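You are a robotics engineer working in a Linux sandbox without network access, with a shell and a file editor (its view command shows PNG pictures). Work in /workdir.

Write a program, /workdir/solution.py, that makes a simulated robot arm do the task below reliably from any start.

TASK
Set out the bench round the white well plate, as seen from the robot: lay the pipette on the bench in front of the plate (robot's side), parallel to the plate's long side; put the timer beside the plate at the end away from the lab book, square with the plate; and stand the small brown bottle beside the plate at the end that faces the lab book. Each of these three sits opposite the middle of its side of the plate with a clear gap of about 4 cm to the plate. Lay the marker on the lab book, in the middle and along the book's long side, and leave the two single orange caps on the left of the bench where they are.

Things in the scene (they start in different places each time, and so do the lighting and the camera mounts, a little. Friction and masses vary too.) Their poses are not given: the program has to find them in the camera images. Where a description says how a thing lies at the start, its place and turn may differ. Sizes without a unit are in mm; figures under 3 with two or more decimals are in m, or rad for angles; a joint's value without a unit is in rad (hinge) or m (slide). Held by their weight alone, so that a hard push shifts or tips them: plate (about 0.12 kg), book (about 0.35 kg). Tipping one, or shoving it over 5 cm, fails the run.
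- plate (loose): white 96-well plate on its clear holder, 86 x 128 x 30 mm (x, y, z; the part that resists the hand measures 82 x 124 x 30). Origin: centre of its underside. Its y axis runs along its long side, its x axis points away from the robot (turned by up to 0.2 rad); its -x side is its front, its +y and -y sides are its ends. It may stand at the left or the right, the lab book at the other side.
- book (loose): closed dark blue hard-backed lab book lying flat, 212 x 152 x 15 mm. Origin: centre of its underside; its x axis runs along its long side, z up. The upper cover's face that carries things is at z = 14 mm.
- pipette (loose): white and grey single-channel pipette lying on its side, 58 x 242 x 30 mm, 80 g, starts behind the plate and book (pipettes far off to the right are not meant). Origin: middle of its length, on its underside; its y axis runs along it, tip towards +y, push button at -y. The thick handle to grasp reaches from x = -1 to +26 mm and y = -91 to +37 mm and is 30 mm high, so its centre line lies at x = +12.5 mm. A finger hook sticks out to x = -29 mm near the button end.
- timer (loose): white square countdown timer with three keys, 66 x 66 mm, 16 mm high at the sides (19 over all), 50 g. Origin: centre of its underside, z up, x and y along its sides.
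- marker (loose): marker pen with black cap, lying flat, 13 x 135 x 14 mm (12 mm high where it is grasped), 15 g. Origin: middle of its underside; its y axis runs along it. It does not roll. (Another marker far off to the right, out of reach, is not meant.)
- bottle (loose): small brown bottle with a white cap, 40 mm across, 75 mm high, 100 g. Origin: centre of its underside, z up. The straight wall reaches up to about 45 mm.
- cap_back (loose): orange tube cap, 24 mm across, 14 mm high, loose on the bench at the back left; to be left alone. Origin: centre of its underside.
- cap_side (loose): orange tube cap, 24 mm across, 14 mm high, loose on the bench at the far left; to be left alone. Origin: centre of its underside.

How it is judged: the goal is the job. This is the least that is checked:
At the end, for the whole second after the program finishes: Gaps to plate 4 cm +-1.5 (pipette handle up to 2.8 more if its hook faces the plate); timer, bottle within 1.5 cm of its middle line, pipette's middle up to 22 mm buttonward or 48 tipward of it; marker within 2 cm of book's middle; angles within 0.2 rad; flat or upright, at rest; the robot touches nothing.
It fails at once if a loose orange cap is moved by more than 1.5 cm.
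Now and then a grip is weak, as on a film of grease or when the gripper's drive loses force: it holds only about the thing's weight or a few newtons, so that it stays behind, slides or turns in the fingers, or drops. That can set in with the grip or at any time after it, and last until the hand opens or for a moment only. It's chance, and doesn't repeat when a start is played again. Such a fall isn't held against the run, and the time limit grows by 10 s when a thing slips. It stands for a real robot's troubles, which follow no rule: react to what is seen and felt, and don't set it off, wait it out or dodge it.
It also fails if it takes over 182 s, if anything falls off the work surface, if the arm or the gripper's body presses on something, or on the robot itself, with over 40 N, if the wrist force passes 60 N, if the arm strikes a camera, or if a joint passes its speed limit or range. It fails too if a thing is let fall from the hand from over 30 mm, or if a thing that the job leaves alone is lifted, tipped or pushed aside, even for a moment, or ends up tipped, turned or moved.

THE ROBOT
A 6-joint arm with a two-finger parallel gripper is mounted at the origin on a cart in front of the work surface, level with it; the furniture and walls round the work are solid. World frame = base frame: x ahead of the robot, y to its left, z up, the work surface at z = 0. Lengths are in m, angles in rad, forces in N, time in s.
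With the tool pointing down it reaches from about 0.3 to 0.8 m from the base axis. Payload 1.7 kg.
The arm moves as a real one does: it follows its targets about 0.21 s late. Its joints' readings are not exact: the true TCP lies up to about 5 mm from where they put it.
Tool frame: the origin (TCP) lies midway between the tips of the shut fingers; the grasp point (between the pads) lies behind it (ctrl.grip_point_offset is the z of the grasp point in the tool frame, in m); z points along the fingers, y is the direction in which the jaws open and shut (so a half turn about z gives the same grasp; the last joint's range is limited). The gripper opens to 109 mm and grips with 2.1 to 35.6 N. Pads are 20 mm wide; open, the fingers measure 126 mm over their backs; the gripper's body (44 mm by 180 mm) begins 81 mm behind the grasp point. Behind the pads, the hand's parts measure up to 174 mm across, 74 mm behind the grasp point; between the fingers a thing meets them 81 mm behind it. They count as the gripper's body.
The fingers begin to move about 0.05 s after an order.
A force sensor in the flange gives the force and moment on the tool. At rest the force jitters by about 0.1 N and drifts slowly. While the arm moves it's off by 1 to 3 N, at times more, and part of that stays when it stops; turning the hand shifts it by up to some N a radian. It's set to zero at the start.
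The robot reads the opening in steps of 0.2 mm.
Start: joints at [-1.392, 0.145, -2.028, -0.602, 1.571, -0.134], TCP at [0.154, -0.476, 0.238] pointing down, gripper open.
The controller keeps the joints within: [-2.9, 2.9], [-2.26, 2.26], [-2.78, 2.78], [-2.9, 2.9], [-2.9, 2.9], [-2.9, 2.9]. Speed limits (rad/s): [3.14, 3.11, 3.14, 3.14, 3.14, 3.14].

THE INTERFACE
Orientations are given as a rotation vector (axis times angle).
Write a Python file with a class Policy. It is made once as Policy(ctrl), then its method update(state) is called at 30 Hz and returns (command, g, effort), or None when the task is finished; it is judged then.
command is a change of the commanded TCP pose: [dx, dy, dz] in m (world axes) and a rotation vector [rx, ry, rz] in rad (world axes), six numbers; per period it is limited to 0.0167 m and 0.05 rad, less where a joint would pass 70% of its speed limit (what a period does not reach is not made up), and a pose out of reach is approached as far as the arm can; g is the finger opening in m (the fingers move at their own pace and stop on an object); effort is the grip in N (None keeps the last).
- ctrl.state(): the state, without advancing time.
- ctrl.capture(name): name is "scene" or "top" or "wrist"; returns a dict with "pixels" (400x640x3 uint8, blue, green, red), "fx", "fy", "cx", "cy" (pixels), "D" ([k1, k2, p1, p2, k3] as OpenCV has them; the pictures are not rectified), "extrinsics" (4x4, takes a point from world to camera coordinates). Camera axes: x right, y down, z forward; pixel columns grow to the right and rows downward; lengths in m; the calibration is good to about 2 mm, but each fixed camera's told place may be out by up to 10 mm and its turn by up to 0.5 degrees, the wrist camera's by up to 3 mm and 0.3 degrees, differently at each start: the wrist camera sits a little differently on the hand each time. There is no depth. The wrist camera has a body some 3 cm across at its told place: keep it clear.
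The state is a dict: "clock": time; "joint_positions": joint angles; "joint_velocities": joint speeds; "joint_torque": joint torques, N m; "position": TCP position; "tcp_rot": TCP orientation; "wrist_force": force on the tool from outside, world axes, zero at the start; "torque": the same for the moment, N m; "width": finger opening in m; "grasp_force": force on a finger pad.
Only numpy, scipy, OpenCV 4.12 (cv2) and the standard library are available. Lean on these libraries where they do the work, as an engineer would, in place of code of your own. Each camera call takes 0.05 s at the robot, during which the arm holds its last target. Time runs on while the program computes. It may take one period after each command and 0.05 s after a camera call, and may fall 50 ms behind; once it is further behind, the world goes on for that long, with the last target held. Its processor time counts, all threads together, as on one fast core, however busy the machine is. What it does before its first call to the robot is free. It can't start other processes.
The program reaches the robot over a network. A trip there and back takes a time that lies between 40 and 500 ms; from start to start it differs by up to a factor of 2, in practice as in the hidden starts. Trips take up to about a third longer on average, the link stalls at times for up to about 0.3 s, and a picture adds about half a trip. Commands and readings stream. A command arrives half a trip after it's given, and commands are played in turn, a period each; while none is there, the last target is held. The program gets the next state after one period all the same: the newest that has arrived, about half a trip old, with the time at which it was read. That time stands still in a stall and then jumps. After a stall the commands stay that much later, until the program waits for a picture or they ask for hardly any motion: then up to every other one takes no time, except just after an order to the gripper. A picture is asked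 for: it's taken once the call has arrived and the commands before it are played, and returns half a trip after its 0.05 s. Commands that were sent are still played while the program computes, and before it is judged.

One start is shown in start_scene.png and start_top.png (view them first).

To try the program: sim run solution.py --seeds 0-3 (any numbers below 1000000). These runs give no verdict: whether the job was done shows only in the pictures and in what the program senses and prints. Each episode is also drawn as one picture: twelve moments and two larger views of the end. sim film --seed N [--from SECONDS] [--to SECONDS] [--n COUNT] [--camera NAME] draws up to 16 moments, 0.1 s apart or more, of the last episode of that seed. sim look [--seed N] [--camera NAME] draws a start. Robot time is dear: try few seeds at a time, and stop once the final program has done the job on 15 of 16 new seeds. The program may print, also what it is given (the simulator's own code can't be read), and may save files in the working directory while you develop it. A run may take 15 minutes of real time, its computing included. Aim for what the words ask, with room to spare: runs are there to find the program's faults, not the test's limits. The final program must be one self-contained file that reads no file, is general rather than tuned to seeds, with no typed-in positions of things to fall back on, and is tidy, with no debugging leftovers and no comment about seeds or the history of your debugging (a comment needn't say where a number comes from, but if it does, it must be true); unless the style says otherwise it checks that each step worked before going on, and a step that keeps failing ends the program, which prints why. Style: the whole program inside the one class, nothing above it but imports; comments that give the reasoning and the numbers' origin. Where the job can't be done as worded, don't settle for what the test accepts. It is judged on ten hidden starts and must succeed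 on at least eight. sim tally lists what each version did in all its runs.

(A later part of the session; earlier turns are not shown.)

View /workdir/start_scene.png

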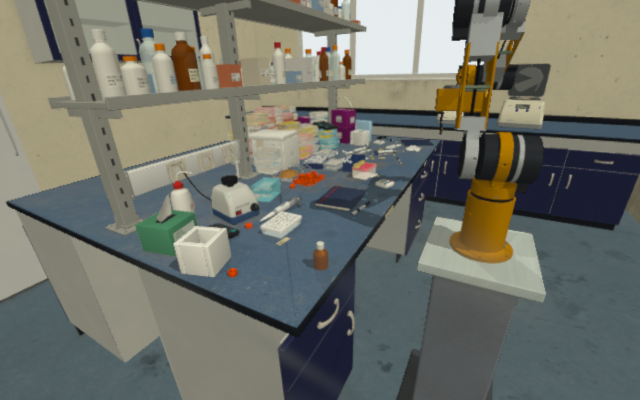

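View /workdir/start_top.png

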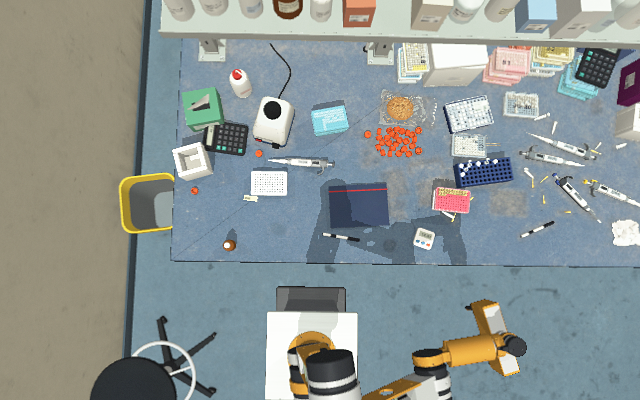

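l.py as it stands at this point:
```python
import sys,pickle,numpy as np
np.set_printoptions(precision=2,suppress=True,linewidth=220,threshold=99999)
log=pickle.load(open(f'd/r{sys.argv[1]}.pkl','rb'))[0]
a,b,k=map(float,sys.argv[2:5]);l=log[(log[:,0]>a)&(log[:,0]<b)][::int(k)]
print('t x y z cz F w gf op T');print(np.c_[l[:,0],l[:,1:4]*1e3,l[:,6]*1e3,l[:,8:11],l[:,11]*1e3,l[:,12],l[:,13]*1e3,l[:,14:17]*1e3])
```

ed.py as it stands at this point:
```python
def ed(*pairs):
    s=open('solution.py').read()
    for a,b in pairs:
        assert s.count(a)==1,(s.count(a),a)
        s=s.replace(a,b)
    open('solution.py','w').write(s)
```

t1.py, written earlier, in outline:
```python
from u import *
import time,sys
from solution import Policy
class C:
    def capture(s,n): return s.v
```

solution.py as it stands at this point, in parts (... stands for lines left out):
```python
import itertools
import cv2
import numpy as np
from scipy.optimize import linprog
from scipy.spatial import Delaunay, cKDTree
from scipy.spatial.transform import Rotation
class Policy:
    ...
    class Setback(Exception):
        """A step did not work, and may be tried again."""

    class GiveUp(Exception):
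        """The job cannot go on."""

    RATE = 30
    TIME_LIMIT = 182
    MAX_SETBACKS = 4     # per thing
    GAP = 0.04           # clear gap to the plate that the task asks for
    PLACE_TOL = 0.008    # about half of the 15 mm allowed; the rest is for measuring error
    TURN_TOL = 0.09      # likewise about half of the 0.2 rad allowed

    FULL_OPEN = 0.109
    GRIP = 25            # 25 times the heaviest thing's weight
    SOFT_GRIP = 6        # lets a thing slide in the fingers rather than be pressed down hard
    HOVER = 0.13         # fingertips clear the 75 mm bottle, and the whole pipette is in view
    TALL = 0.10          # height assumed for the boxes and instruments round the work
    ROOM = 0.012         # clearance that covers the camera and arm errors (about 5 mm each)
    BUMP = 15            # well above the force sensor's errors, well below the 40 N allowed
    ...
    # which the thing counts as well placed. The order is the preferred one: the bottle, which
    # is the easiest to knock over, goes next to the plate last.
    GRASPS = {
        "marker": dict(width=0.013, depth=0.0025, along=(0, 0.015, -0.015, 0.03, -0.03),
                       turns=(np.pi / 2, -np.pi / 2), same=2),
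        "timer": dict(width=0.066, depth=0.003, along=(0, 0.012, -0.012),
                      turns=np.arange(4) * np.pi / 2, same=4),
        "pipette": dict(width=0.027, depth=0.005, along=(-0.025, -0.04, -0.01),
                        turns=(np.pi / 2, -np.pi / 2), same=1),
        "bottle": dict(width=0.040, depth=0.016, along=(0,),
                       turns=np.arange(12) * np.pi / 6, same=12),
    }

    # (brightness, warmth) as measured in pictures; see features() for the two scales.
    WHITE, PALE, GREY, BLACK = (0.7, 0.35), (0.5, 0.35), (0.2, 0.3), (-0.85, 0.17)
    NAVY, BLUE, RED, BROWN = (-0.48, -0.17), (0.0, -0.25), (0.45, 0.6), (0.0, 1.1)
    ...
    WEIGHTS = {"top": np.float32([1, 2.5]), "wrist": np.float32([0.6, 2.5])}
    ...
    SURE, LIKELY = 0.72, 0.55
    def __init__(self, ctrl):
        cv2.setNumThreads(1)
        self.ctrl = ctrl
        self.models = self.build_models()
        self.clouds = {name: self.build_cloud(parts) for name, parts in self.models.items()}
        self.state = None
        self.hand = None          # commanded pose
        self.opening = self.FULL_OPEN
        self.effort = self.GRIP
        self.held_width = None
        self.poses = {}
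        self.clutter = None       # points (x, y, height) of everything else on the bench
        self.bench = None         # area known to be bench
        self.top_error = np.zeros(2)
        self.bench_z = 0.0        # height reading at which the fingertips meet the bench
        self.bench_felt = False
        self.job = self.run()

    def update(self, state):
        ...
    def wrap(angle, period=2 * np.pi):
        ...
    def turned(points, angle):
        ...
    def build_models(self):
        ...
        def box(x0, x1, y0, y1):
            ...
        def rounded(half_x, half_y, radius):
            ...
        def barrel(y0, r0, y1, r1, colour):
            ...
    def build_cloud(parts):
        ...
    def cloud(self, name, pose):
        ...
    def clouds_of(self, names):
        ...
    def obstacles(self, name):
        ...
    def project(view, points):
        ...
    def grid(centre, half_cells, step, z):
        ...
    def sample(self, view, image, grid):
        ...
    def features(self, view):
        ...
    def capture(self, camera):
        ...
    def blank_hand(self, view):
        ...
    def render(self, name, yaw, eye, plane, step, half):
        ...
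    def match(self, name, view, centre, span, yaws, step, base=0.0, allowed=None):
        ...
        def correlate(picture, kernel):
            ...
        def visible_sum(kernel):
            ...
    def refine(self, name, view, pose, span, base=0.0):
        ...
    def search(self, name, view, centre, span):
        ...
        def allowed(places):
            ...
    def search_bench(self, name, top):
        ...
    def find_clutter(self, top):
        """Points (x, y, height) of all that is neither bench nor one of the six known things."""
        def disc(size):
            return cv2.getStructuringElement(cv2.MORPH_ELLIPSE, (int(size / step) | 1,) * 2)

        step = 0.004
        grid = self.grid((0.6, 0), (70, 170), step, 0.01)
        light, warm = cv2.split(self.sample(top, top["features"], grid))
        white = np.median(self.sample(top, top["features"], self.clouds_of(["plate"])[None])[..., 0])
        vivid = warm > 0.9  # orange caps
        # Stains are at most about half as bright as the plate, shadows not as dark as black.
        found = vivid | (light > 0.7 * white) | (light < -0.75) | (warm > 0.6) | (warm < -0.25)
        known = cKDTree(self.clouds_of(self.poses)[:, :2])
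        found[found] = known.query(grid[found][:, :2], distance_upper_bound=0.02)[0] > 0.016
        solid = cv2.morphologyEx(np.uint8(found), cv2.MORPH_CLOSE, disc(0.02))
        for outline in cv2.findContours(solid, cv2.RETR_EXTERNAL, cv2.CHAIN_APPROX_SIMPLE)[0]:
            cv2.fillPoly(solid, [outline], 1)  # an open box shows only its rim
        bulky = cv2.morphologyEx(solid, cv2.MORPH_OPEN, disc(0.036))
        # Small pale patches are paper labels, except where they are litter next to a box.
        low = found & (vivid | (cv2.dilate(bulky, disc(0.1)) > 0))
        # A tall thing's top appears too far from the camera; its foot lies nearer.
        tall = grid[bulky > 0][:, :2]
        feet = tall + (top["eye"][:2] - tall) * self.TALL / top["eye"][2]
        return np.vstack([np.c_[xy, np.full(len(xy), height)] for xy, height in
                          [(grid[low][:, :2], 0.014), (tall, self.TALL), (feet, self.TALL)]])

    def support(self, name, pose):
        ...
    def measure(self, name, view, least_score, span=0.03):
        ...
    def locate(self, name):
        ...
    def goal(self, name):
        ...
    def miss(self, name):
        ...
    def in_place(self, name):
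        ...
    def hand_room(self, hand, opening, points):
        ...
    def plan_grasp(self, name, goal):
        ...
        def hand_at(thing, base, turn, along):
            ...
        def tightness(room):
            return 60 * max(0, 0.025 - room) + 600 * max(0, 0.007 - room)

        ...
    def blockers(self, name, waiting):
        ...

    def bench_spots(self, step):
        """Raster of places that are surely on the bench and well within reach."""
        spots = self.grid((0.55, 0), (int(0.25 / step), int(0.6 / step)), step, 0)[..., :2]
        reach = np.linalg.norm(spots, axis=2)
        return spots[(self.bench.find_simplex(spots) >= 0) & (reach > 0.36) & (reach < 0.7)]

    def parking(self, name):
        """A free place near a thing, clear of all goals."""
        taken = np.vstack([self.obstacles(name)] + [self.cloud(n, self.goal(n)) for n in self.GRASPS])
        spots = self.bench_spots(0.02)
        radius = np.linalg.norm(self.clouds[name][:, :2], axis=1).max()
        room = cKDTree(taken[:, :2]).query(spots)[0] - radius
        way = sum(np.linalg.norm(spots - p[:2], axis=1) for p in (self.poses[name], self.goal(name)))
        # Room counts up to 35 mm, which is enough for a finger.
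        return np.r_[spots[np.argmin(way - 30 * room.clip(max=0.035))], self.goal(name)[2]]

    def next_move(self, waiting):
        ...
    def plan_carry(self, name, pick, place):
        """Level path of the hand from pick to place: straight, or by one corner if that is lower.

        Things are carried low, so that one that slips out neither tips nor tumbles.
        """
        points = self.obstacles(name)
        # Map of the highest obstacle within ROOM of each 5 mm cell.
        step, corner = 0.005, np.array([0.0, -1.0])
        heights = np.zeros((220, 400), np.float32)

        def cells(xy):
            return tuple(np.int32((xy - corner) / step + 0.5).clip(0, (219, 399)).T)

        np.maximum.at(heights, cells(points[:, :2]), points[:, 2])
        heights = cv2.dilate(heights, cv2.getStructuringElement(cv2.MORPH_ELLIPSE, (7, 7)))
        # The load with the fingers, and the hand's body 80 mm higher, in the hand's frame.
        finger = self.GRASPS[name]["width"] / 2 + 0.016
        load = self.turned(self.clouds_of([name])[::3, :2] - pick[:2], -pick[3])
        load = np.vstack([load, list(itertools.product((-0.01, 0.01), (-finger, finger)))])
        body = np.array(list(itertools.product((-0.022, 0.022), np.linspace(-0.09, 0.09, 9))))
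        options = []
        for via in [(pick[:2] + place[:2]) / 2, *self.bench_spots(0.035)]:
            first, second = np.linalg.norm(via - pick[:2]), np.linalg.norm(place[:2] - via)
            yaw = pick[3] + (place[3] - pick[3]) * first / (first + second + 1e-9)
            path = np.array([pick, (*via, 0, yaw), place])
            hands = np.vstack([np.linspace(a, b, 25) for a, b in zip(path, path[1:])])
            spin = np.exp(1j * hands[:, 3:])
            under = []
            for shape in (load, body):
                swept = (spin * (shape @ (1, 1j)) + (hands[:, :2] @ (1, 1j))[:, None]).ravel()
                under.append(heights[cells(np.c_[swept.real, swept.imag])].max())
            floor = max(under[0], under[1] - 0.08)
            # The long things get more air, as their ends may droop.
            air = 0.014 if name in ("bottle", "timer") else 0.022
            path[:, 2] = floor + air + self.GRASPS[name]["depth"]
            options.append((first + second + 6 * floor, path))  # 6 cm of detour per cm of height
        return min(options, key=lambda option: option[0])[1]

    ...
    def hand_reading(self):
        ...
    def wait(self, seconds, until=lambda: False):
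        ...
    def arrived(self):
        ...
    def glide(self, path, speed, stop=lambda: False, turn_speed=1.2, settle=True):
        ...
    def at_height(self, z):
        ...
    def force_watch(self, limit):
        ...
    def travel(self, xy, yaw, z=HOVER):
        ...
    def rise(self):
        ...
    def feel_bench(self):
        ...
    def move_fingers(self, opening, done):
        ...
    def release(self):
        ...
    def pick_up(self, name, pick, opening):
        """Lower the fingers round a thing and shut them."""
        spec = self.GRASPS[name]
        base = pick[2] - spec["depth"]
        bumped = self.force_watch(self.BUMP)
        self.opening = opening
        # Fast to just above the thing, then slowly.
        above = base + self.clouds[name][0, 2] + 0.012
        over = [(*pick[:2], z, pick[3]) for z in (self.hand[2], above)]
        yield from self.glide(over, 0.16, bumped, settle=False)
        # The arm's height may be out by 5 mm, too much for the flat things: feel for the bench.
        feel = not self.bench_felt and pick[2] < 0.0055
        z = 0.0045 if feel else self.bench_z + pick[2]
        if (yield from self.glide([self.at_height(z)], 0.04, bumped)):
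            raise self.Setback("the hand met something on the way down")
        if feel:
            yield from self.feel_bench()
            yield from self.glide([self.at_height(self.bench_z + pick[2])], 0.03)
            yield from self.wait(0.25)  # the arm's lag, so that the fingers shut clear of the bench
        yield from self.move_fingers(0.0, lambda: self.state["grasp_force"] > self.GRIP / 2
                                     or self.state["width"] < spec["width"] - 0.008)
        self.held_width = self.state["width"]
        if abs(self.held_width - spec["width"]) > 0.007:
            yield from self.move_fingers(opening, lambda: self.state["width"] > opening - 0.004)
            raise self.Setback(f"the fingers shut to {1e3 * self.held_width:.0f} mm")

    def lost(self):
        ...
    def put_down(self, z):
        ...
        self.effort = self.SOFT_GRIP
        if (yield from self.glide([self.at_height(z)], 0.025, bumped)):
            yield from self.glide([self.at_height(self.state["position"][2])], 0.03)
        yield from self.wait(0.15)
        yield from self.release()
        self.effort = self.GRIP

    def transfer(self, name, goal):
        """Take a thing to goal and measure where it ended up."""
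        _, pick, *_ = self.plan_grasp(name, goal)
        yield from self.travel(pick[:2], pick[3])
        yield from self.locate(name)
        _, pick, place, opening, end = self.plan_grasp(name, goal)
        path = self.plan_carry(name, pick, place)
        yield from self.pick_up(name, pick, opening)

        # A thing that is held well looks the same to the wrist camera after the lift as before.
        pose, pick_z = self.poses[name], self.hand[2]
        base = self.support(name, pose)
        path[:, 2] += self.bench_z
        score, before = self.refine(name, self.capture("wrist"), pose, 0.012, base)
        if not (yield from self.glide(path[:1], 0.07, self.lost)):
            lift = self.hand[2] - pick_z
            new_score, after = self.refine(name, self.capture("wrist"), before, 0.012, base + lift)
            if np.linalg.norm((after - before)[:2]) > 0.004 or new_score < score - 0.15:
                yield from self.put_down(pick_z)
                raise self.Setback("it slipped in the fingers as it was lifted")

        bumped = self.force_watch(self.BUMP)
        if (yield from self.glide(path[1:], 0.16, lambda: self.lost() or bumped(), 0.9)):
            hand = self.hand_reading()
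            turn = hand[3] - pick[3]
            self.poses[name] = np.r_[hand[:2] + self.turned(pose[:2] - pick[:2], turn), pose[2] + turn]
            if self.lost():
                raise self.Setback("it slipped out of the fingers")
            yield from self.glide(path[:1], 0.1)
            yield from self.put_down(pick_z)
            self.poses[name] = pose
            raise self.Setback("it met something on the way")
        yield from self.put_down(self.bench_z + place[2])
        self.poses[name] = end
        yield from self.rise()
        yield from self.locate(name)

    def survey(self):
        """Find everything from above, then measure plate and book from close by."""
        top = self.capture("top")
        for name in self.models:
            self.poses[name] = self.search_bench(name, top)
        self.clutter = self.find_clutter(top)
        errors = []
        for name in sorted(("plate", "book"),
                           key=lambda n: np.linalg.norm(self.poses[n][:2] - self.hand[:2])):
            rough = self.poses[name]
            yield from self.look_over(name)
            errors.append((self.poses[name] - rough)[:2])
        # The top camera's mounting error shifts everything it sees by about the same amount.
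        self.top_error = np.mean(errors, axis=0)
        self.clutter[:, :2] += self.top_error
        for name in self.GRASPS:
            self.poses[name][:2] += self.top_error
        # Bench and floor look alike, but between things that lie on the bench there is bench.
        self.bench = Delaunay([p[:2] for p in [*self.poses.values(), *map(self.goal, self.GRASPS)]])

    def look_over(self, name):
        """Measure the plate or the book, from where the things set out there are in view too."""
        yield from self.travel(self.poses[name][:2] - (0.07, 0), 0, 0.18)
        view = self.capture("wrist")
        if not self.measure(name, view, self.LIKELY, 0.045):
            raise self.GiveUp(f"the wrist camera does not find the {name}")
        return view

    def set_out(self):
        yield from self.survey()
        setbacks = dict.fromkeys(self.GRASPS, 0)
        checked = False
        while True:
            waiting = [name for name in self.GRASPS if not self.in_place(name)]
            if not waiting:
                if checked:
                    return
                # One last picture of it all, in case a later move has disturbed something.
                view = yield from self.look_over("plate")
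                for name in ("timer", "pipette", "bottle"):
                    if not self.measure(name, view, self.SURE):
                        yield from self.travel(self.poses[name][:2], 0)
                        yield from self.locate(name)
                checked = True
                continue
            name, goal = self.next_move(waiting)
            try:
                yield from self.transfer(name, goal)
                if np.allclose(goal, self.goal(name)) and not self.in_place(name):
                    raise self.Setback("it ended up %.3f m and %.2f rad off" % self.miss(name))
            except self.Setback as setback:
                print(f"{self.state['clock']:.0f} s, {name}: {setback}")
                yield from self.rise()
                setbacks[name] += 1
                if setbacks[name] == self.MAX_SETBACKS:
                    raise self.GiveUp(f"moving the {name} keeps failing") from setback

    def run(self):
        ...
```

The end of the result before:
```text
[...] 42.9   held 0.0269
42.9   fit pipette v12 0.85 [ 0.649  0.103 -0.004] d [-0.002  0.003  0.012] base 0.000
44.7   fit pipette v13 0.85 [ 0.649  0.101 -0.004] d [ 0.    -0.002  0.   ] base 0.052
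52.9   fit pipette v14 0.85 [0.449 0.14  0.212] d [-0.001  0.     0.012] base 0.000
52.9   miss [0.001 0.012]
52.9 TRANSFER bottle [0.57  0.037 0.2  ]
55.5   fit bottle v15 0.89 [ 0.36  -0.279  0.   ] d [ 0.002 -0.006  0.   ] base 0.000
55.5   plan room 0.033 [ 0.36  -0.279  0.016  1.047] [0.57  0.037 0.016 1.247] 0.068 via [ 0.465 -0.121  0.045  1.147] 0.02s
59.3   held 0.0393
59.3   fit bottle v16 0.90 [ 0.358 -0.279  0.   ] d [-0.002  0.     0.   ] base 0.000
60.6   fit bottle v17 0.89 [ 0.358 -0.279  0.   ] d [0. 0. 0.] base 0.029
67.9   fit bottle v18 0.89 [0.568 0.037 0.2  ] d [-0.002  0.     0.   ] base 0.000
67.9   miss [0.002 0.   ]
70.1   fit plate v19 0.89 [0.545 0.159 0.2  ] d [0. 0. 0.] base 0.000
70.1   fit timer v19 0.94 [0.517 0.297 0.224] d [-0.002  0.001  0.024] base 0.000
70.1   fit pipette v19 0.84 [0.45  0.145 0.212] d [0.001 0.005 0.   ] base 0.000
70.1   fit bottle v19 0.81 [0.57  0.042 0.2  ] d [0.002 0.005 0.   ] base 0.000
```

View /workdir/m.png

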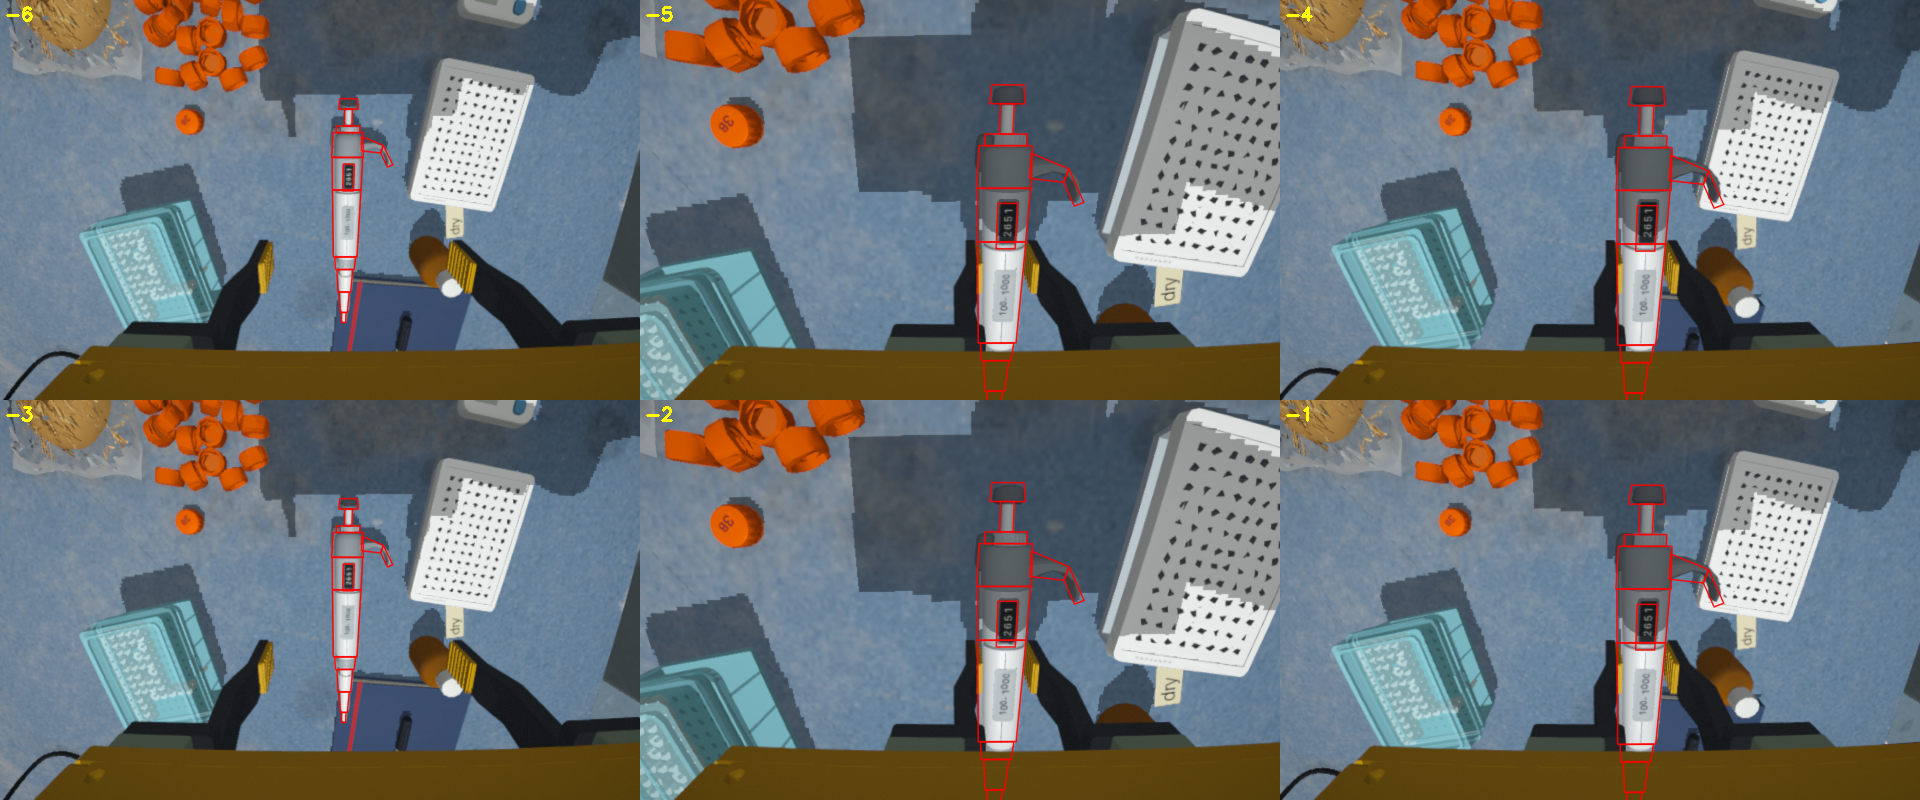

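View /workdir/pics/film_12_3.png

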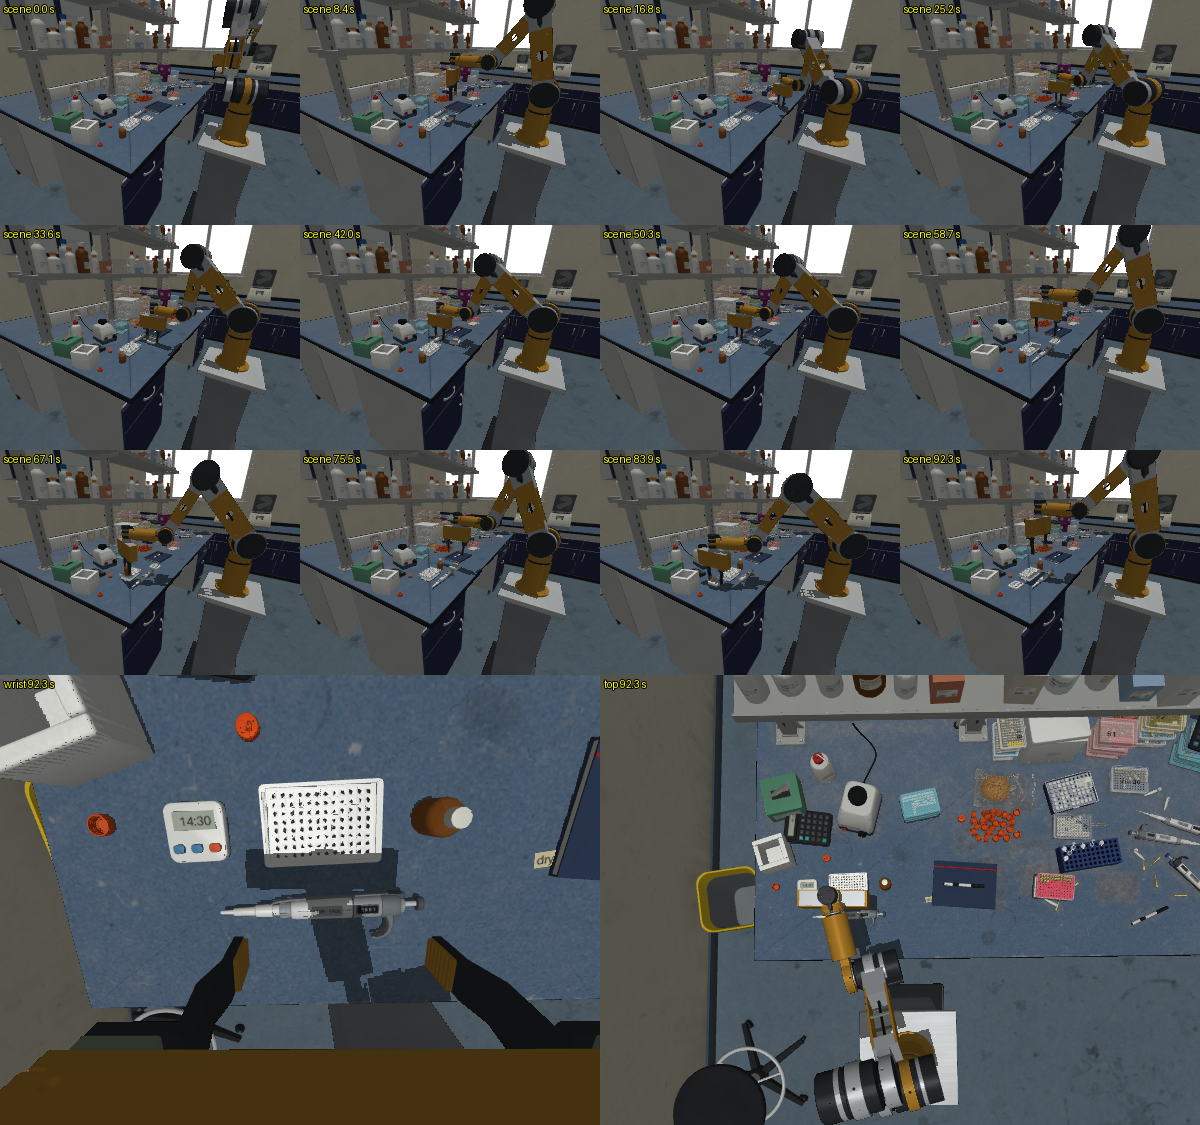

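```bash
cd /workdir; python3 l.py 7423 41.9 45 3 | cut -c1-100; python3 - <<'E'
from ed import ed
s=open('solution.py').read()
def between(a,b): return s[s.index(a):s.index(b)]
ed(('> 0.004 or new_score < score - 0.15:','> 0.005 or score < self.LIKELY:'),
('score, before = self.refine','_, before = self.refine'),('new_score, after =','score, after ='),
(between("        bumped = self.force_watch(self.BUMP)\n        if (yield from self.glide(path[1:]","        yield from self.put_down(self.bench_z + place[2])"),
'''        if (yield from self.glide(path[1:], 0.16, self.lost, 0.9)):
            hand = self.hand_reading()
            turn = hand[3] - pick[3]
            self.poses[name] = np.r_[hand[:2] + self.turned(pose[:2] - pick[:2], turn), pose[2] + turn]
            yield from self.free_hand(name)
            self.deadline += 10
            raise self.Setback("it slipped out of the fingers")
'''),
('''    def transfer(self''','''    def free_hand(self, name):
        """After a slip: should the fingers still have the thing by an edge, set it down here."""
        yield from self.wait(1.5, self.arrived)
        if (yield from self.wait(0.6, lambda: self.state["width"] < 0.003)):
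            return
        self.held_width = self.GRASPS[name]["width"]
        points = self.obstacles(name)
        near = np.linalg.norm(points[:, :2] - self.hand[:2], axis=1) < self.held_width / 2 + 0.025
        top = self.support(name, self.poses[name]) + self.clouds[name][0, 2]
        z = self.bench_z + max(top - 0.008, points[near, 2].max(initial=0) + 0.005)
        yield from self.put_down(min(z, self.hand[2]))

    def transfer(self'''),
('''        self.job = self.run()''','''        self.deadline = 182       # the task's limit, which grows by 10 s with each slip
        self.job = self.run()'''),
('    TIME_LIMIT = 182\n',''),
('''            name, goal = self.next_move(waiting)
''','''            if self.state["clock"] > self.deadline - 15:  # about the shortest move
                raise self.GiveUp(f"no time is left for the {' and '.join(waiting)}")
            name, goal = self.next_move(waiting)
'''),
(between("        for via in [(pick","            spin = "),'''        spots = self.bench_spots(0.02)
        lanes = [[(x, pick[1]), (x, place[1])] for x in np.unique(spots[:, 0])]
        for corners in [[], *lanes, *spots[::3, None]]:
            xy = np.array([pick[:2], *corners, place[:2]])
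            run = np.r_[0, np.linalg.norm(np.diff(xy, axis=0), axis=1).cumsum() + 1e-9]
            path = np.c_[xy, np.zeros(len(xy)), np.interp(run, run[[0, -1]], (pick[3], place[3]))]
            hands = np.vstack([np.linspace(a, b, 40) for a, b in zip(path, path[1:])])
'''),
('options.append((first + second + 6 * floor, path))  # 6 cm of detour per cm of height','options.append((run[-1] + 10 * floor, path))  # 10 cm of detour to save 1 cm of height'),
('straight, or by one corner if that is lower','straight, or round about if that is lower'),
(between("        spots = self.grid((0.55, 0), (int","    def parking"),'''        spots = np.array(list(itertools.product(*(np.arange(*span, step) for span in self.bench))))
        return spots[np.linalg.norm(spots, axis=1) < 0.72]

'''),
(between("        # Bench and floor look alike","    def look_over"),'''        # Bench and floor look alike, but the bench stands square to the robot: it takes in the
        # rectangle round the things on it, and goes on behind them.
        places = np.array([*self.poses.values(), *map(self.goal, self.GRASPS)])[:, :2]
        self.bench = np.c_[places.min(0), places.max(0) + (0.06, 0)]

'''),
('Delaunay, ',''),('# area known to be bench','# ranges of x and y that are surely bench'),
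('''        low = found & (vivid | (cv2.dilate(bulky, disc(0.1)) > 0))
''','''        low = found & (cv2.dilate(bulky, disc(0.1)) > 0)
        # The caps must not be touched, so they count as wider and taller than they are.
        caps = cv2.dilate(np.uint8(vivid & found), disc(0.012)) > 0
'''),
('''        return np.vstack([np.c_[xy, np.full(len(xy), height)] for xy, height in
                          [(grid[low][:, :2], 0.014), (tall, self.TALL), (feet, self.TALL)]])
''','''        layers = [(grid[low], 0.014), (grid[caps], 0.04), (tall, self.TALL), (feet, self.TALL)]
        return np.vstack([np.c_[xy[:, :2], np.full(len(xy), height)] for xy, height in layers])
'''),
('return 60 * max(0, 0.025 - room)','return 60 * max(0, 0.03 - room)'),
('along=(-0.025, -0.04, -0.01)','along=(-0.025, -0.04, -0.01, 0.005, 0.02)'),
)
E
mkdir -p looks; for s in $(seq 100 159); do f=$(sim look --seed $s --camera top | sed 's/picture: //'); cp $f looks/$s.png; done
cat > t3.py <<'E'
from t1 import *
import glob
ims={}
for f in sorted(glob.glob('looks/*.png')):
    p=Policy(c);c.v=dict(base,pixels=cv2.imread(f));v=p.capture('top');sc=[]
    for n in p.models:
        s,p.poses[n]=p.search(n,v,(.55,0),(.25,.7));sc.append(s)
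    p.clutter=cl=p.find_clutter(v);p.hand=np.zeros(4)
    places = np.array([*p.poses.values(), *map(p.goal, p.GRASPS)])[:, :2]
    p.bench = np.c_[places.min(0), places.max(0) + (0.06, 0)]
    im=cv2.resize(v['pixels'][80:290,150:510],None,fx=1.8,fy=1.8);draw(p,v,im,1.8,(150,80))
    for q,h in zip(np.int32((p.project(v,cl*(1,1,0))-(150,80))*1.8),cl[:,2]): cv2.circle(im,tuple(q),0,(255,0,255) if h>.05 else (0,255,0))
    o='';worst=1
    for i in range(9):
        w=[n for n in p.GRASPS if not p.in_place(n)]
        if not w:break
        n,g=p.next_move(w);room,pick,place,op,end=p.plan_grasp(n,g);path=p.plan_carry(n,pick,place)
        r1=p.hand_room(pick,op,p.obstacles(n));worst=min(worst,room)
        tw=max(abs(h[3]-np.arctan2(h[1],h[0])) for h in path)
        o+=f" |{n[:3]}{'' if np.allclose(g,p.goal(n)) else '*'} {min(r1,.099)*1e3:.0f}/{min(room,.099)*1e3:.0f} s{(op-p.GRASPS[n]['width'])*500:.0f} h{(path[0,2]-p.GRASPS[n]['depth'])*1e3:.0f}"+(f' TW{tw:.1f}' if tw>1.95 else '')
        cv2.polylines(im,[np.int32((p.project(v,path[:,:3]*(1,1,0))-(150,80))*1.8)],False,(0,255,255))
        p.poses[n]=end;p.hand=place
    cv2.putText(im,f[6:9],(5,20),0,.7,(0,0,0),2);ims[worst+np.random.rand()*1e-6]=im
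    print(f[6:9],'%.2f'%min(sc),list(p.models)[np.argmin(sc)][:3],o)
ims=[ims[k] for k in sorted(ims)]
cv2.imwrite('m.png',np.vstack([np.hstack(ims[i:i+3]) for i in range(0,12,3)]))
E
python3 t3.py
```

View /workdir/m.png

```text
t x y z cz F w gf op T
[[ 41.91 611.46  12.07   6.26   5.23  -2.63  -2.25   0.25  55.08   0.     0.   -15.67  32.21  17.37]
 [ 42.   611.71  12.06   6.33   5.23  -2.75  -2.33   0.39  53.21   0.     0.   -24.5   32.12  20.49]
 [ 42.1  611.81  12.04   6.33   5.23  -2.51  -2.29   0.42  40.46   0.     0.   -26.12  24.47   7.56]
 [ 42.21 611.83  12.04   6.25   5.23  -3.49  -2.19   1.21  26.86  24.98   0.   -17.79 187.27   6.47]
 [ 42.3  611.86  12.04   6.25   5.23  -3.14  -2.21   1.01  26.86  24.98   0.   -16.1  165.2   16.07]
 [ 43.   611.88  12.04   6.13   6.92  -2.43  -2.1    0.21  27.03   3.71   0.   -28.94  14.64   7.93]
 [ 43.09 611.88  12.04   6.14  11.16  -2.32  -1.95   0.36  27.03   3.71   0.   -25.2   12.71   7.28]
 [ 43.19 611.87  12.04   6.12  17.66  -2.43  -2.3    0.3   27.03   3.71   0.   -27.12  10.89   9.08]
 [ 43.3  611.87  12.04   6.13  24.44  -2.32  -1.95   0.1   27.03   3.71   0.   -26.89   7.97  10.33]
 [ 43.4  611.86  12.04   6.14  31.23  -2.62  -2.34  -0.4   27.03   3.71   0.   -18.61  25.02   9.13]
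 [ 43.49 612.15  12.01   8.26  38.01  -2.75  -2.33  -1.04  27.03   3.71   0.   -26.79  55.11  13.05]
 [ 43.6  613.06  11.93  15.29  44.79  -1.39  -2.07  -1.23  27.03   3.71   0.   -31.52  64.96  12.9 ]
 [ 43.7  614.01  11.85  23.43  51.29  -2.85  -2.59  -0.82  26.86   3.71   0.   -30.45  44.29  13.12]
 [ 43.8  613.63  11.89  30.44  55.13  -2.73  -2.07  -0.88  17.85   0.     0.   -21.76  31.88  19.39]
 [ 43.9  612.88  11.94  36.69  61.67  -2.45  -1.79  -1.13   2.21   0.     0.   -24.84  27.3   14.44]
 [ 43.99 612.44  11.98  42.47  74.75  -3.22  -2.44  -0.82   0.51   0.     0.   -25.99  43.49  14.26]
 [ 44.1  612.33  12.    49.29  92.2   -2.33  -1.61  -0.9    0.51   0.     0.   -28.83  33.63   9.88]
 [ 44.19 612.19  12.01  53.93 109.65  -2.43  -1.71  -1.06   0.51   0.     0.   -29.44  29.89  11.54]
 [ 44.29 611.29  12.09  59.14 122.73  -2.13  -1.91  -1.13   0.51   0.     0.   -22.17  23.89  13.64]
 [ 44.39 609.98  12.2   68.35 129.27  -1.45  -1.26  -0.9    0.51   0.     0.   -23.74  35.17  16.2 ]
 [ 44.5  608.62  12.33  83.18 130.    -2.09  -0.87  -1.32   0.51   0.   109.   -31.    39.95  16.63]
 [ 44.6  609.2   12.28  99.82 130.    -2.16  -2.31  -0.08   0.51   0.   109.   -31.87  27.49  11.68]
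 [ 44.7  609.86  12.22 114.5  130.    -2.28  -2.68  -0.93   0.51   0.   109.   -28.37  29.72  13.68]
 [ 44.79 610.34  12.18 123.47 130.    -2.02  -2.09  -0.3    5.78   0.   109.   -27.33  34.22  17.2 ]
 [ 44.9  610.85  12.13 127.93 130.    -2.72  -2.11  -0.65  21.25   0.   109.   -34.12  38.83  21.42]
100 0.79 pip  |mar 67/67 s14 h52 |tim 28/28 s14 h44 |bot 43/19 s14 h14 |pip 12/12 s10 h52
101 0.85 pip  |mar 45/45 s14 h37 |tim 41/9 s14 h14 |pip 38/21 s14 h52 |bot 32/32 s14 h14
102 0.80 pip  |mar 15/15 s10 h37 |tim 53/17 s14 h89 |bot 23/23 s14 h14 |pip 16/16 s14 h42
103 0.85 boo  |mar 75/75 s14 h37 |tim 64/20 s14 h44 |pip 99/21 s14 h37 |bot 36/36 s14 h44
104 0.88 pip  |mar 24/24 s14 h37 |pip 34/21 s14 h37 |bot 32/32 s14 h44 |tim 17/-14 s14 h114
105 0.86 pip  |mar 47/47 s14 h52 TW2.0 |tim 63/20 s14 h44 |bot 52/24 s14 h14 |pip 71/21 s14 h52
106 0.80 boo  |mar 36/36 s14 h37 |tim 53/11 s14 h14 |pip 37/21 s14 h52 |bot 99/33 s14 h29
107 0.87 pip  |mar 99/73 s14 h37 |pip 53/21 s14 h52 |bot 29/29 s14 h29 |tim 17/-14 s14 h114
108 0.87 pip  |mar 17/17 s14 h37 |tim 64/12 s14 h114 |pip 58/21 s14 h52 |bot 66/33 s14 h14
109 0.84 pip  |mar 72/72 s14 h52 TW2.0 |tim 32/20 s14 h44 |bot 45/24 s14 h14 |pip 27/21 s14 h62
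110 0.82 boo  |mar 76/76 s14 h37 |pip 72/21 s14 h52 |bot 37/29 s14 h33 |tim 22/5 s14 h54
111 0.86 pip  |mar 40/40 s14 h37 |tim 21/21 s14 h44 |pip 54/21 s14 h37 |bot 24/24 s14 h44
112 0.86 pip  |mar 41/41 s14 h37 |tim 99/63 s14 h14 |pip 38/21 s14 h52 |bot 76/50 s14 h29
113 0.81 bot  |mar 58/58 s14 h37 |tim 58/24 s14 h114 |pip 85/21 s14 h52 |bot 46/33 s14 h44
114 0.85 boo  |mar 11/11 s7 h37 |tim 27/20 s14 h14 |pip 30/21 s14 h52 |bot 39/33 s14 h29
115 0.85 pip  |mar 10/10 s7 h37 |tim 37/37 s14 h54 |bot 40/40 s14 h14 |pip 39/21 s14 h37 TW2.2
116 0.81 pla  |mar 19/19 s14 h37 TW2.0 |tim 46/8 s14 h114 |pip 85/21 s14 h37 |bot 15/15 s10 h14
117 0.86 pip  |mar 15/15 s10 h37 |tim 69/26 s14 h14 |pip 94/21 s14 h37 |bot 99/33 s14 h14
118 0.85 pip  |mar 27/27 s14 h52 |tim 37/20 s14 h44 |pip 57/21 s14 h52 |bot 53/50 s14 h14
119 0.84 mar  |mar 42/42 s14 h37 |tim 33/17 s14 h114 TW2.0 |pip 99/21 s14 h37 |bot 30/30 s14 h14
120 0.81 pla  |mar 49/49 s14 h37 |bot 99/33 s14 h14 |tim 62/-22 s14 h114 |pip 46/21 s14 h122
121 0.79 bot  |mar 33/33 s14 h37 |tim 63/20 s14 h114 |pip 34/21 s14 h37 |bot 33/33 s14 h44
122 0.80 bot  |mar 25/25 s14 h37 |tim 30/17 s14 h114 |pip 99/21 s14 h37 |bot 58/33 s14 h44
123 0.82 boo  |mar 39/32 s14 h37 |tim 99/20 s14 h44 |pip 64/21 s14 h62 |bot 49/49 s14 h14
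124 0.85 pip  |mar 99/93 s14 h37 |tim 21/21 s14 h14 TW2.0 |pip 11/11 s10 h52 |bot 78/50 s14 h14
125 0.76 bot  |mar 18/18 s14 h37 |tim 23/23 s14 h44 |pip 21/21 s14 h52 |bot 35/33 s14 h44
126 0.86 pip  |mar 37/37 s14 h37 |tim 73/20 s14 h14 |pip 11/11 s10 h52 |bot 54/33 s14 h29
127 0.87 pip  |mar 34/34 s14 h37 |tim 72/14 s14 h44 |pip 19/19 s14 h52 |bot 99/50 s14 h14
128 0.85 boo  |mar 89/89 s14 h37 |tim 37/37 s14 h14 |bot 47/24 s14 h29 |pip 4/4 s7 h62
129 0.86 boo  |mar 14/14 s14 h37 |tim 75/20 s14 h54 |bot 46/24 s14 h14 |pip 19/19 s14 h97
130 0.82 mar  |mar 96/27 s14 h37 |tim 99/7 s14 h54 |pip 19/19 s14 h122 |bot 99/33 s14 h14
131 0.86 pip  |mar 15/15 s10 h37 |tim 75/63 s14 h14 |bot 52/50 s14 h14 |pip 51/21 s14 h52
132 0.83 boo  |mar 99/32 s14 h37 |tim 25/20 s14 h14 |pip 28/21 s14 h62 |bot 46/33 s14 h14
133 0.84 pip  |mar 78/78 s14 h37 |tim 67/18 s14 h44 |bot 68/24 s14 h14 |pip -4/-4 s7 h52
134 0.83 pip  |mar 7/7 s7 h42 |tim 99/17 s14 h44 |bot 34/24 s14 h14 |pip 31/21 s14 h122
135 0.80 pla  |mar 14/14 s14 h37 |tim 54/7 s14 h114 |pip 53/21 s14 h52 |bot 99/50 s14 h29
136 0.82 pip  |mar 39/39 s14 h37 |tim 23/23 s14 h14 |pip 22/21 s14 h37 |bot 34/33 s14 h29
137 0.85 pla  |mar 25/25 s14 h41 |pip 54/21 s14 h122 |bot 78/33 s14 h29 |tim 65/-22 s14 h114
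138 0.74 bot  |mar 99/72 s14 h37 |tim 52/52 s14 h14 |pip 12/12 s10 h52 |bot 51/33 s14 h44
139 0.84 pip  |mar 11/11 s10 h37 |tim 27/20 s14 h14 |pip 69/21 s14 h52 |bot 34/34 s14 h44
140 0.74 mar  |mar 74/56 s14 h37 |pip 10/10 s10 h122 TW2.0 |bot 95/24 s14 h14 |tim 39/-22 s14 h114
141 0.80 tim  |mar 79/79 s14 h37 |tim 64/20 s14 h14 |pip 60/21 s14 h52 |bot 30/24 s14 h14
142 0.82 pip  |mar 99/99 s14 h37 |tim 57/24 s14 h14 |pip 86/21 s14 h37 |bot 31/24 s14 h29
143 0.82 boo  |mar 31/31 s14 h52 |tim 90/63 s14 h44 |bot 38/38 s14 h29 |pip 15/15 s14 h52
144 0.80 bot  |mar 82/31 s14 h37 |tim 35/19 s14 h44 |pip 25/21 s14 h52 |bot 27/27 s14 h44
145 0.86 pla  |mar 16/16 s14 h42 |pip 94/21 s14 h37 |bot 99/38 s14 h14 |tim 15/-22 s14 h114
146 0.82 pip  |mar 95/65 s14 h41 |tim 70/16 s14 h114 |pip 99/21 s14 h22 |bot 52/33 s14 h29
147 0.87 bot  |mar 13/13 s10 h37 |tim 37/20 s14 h44 |pip 56/21 s14 h52 |bot 64/50 s14 h44
148 0.81 pip  |mar 86/86 s14 h37 |tim 99/46 s14 h14 TW2.0 |pip 99/21 s14 h52 |bot 33/33 s14 h14
149 0.85 pip  |mar 99/94 s14 h37 |pip 75/17 s14 h52 |tim 22/-22 s14 h114 |bot 13/13 s10 h44
150 0.86 pip  |mar 61/61 s14 h37 |tim 29/14 s14 h114 |pip 99/21 s14 h37 |bot 32/24 s14 h44
151 0.76 boo  |mar 94/94 s14 h41 |tim 28/16 s14 h14 |pip 99/21 s14 h52 |bot 74/33 s14 h14
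152 0.87 boo  |mar 49/49 s14 h52 |tim 15/15 s14 h44 |bot 34/33 s14 h14 |pip 72/21 s14 h52
153 0.83 bot  |mar 52/52 s14 h37 |tim 84/19 s14 h44 |bot 56/17 s14 h44 |pip 45/21 s14 h97
154 0.80 pip  |mar 15/15 s14 h37 |tim 54/20 s14 h44 |bot 49/24 s14 h14 |pip 48/21 s14 h52
155 0.87 pip  |mar 19/19 s14 h52 |tim 40/20 s14 h14 |pip 88/21 s14 h52 |bot 37/33 s14 h29
156 0.85 boo  |mar 48/48 s14 h37 |bot 99/50 s14 h14 |tim 53/-22 s14 h114 |pip 31/21 s14 h37
157 0.84 boo  |mar 23/23 s14 h37 |tim 99/61 s14 h14 |pip 31/21 s14 h52 |bot 59/33 s14 h29
158 0.79 bot  |mar 12/12 s10 h52 |tim 11/11 s10 h44 |pip 33/21 s14 h52 |bot 49/49 s14 h44
159 0.84 pip  |mar 99/12 s14 h42 |tim 92/9 s14 h44 |pip 71/21 s14 h52 |bot 99/50 s14 h14
```

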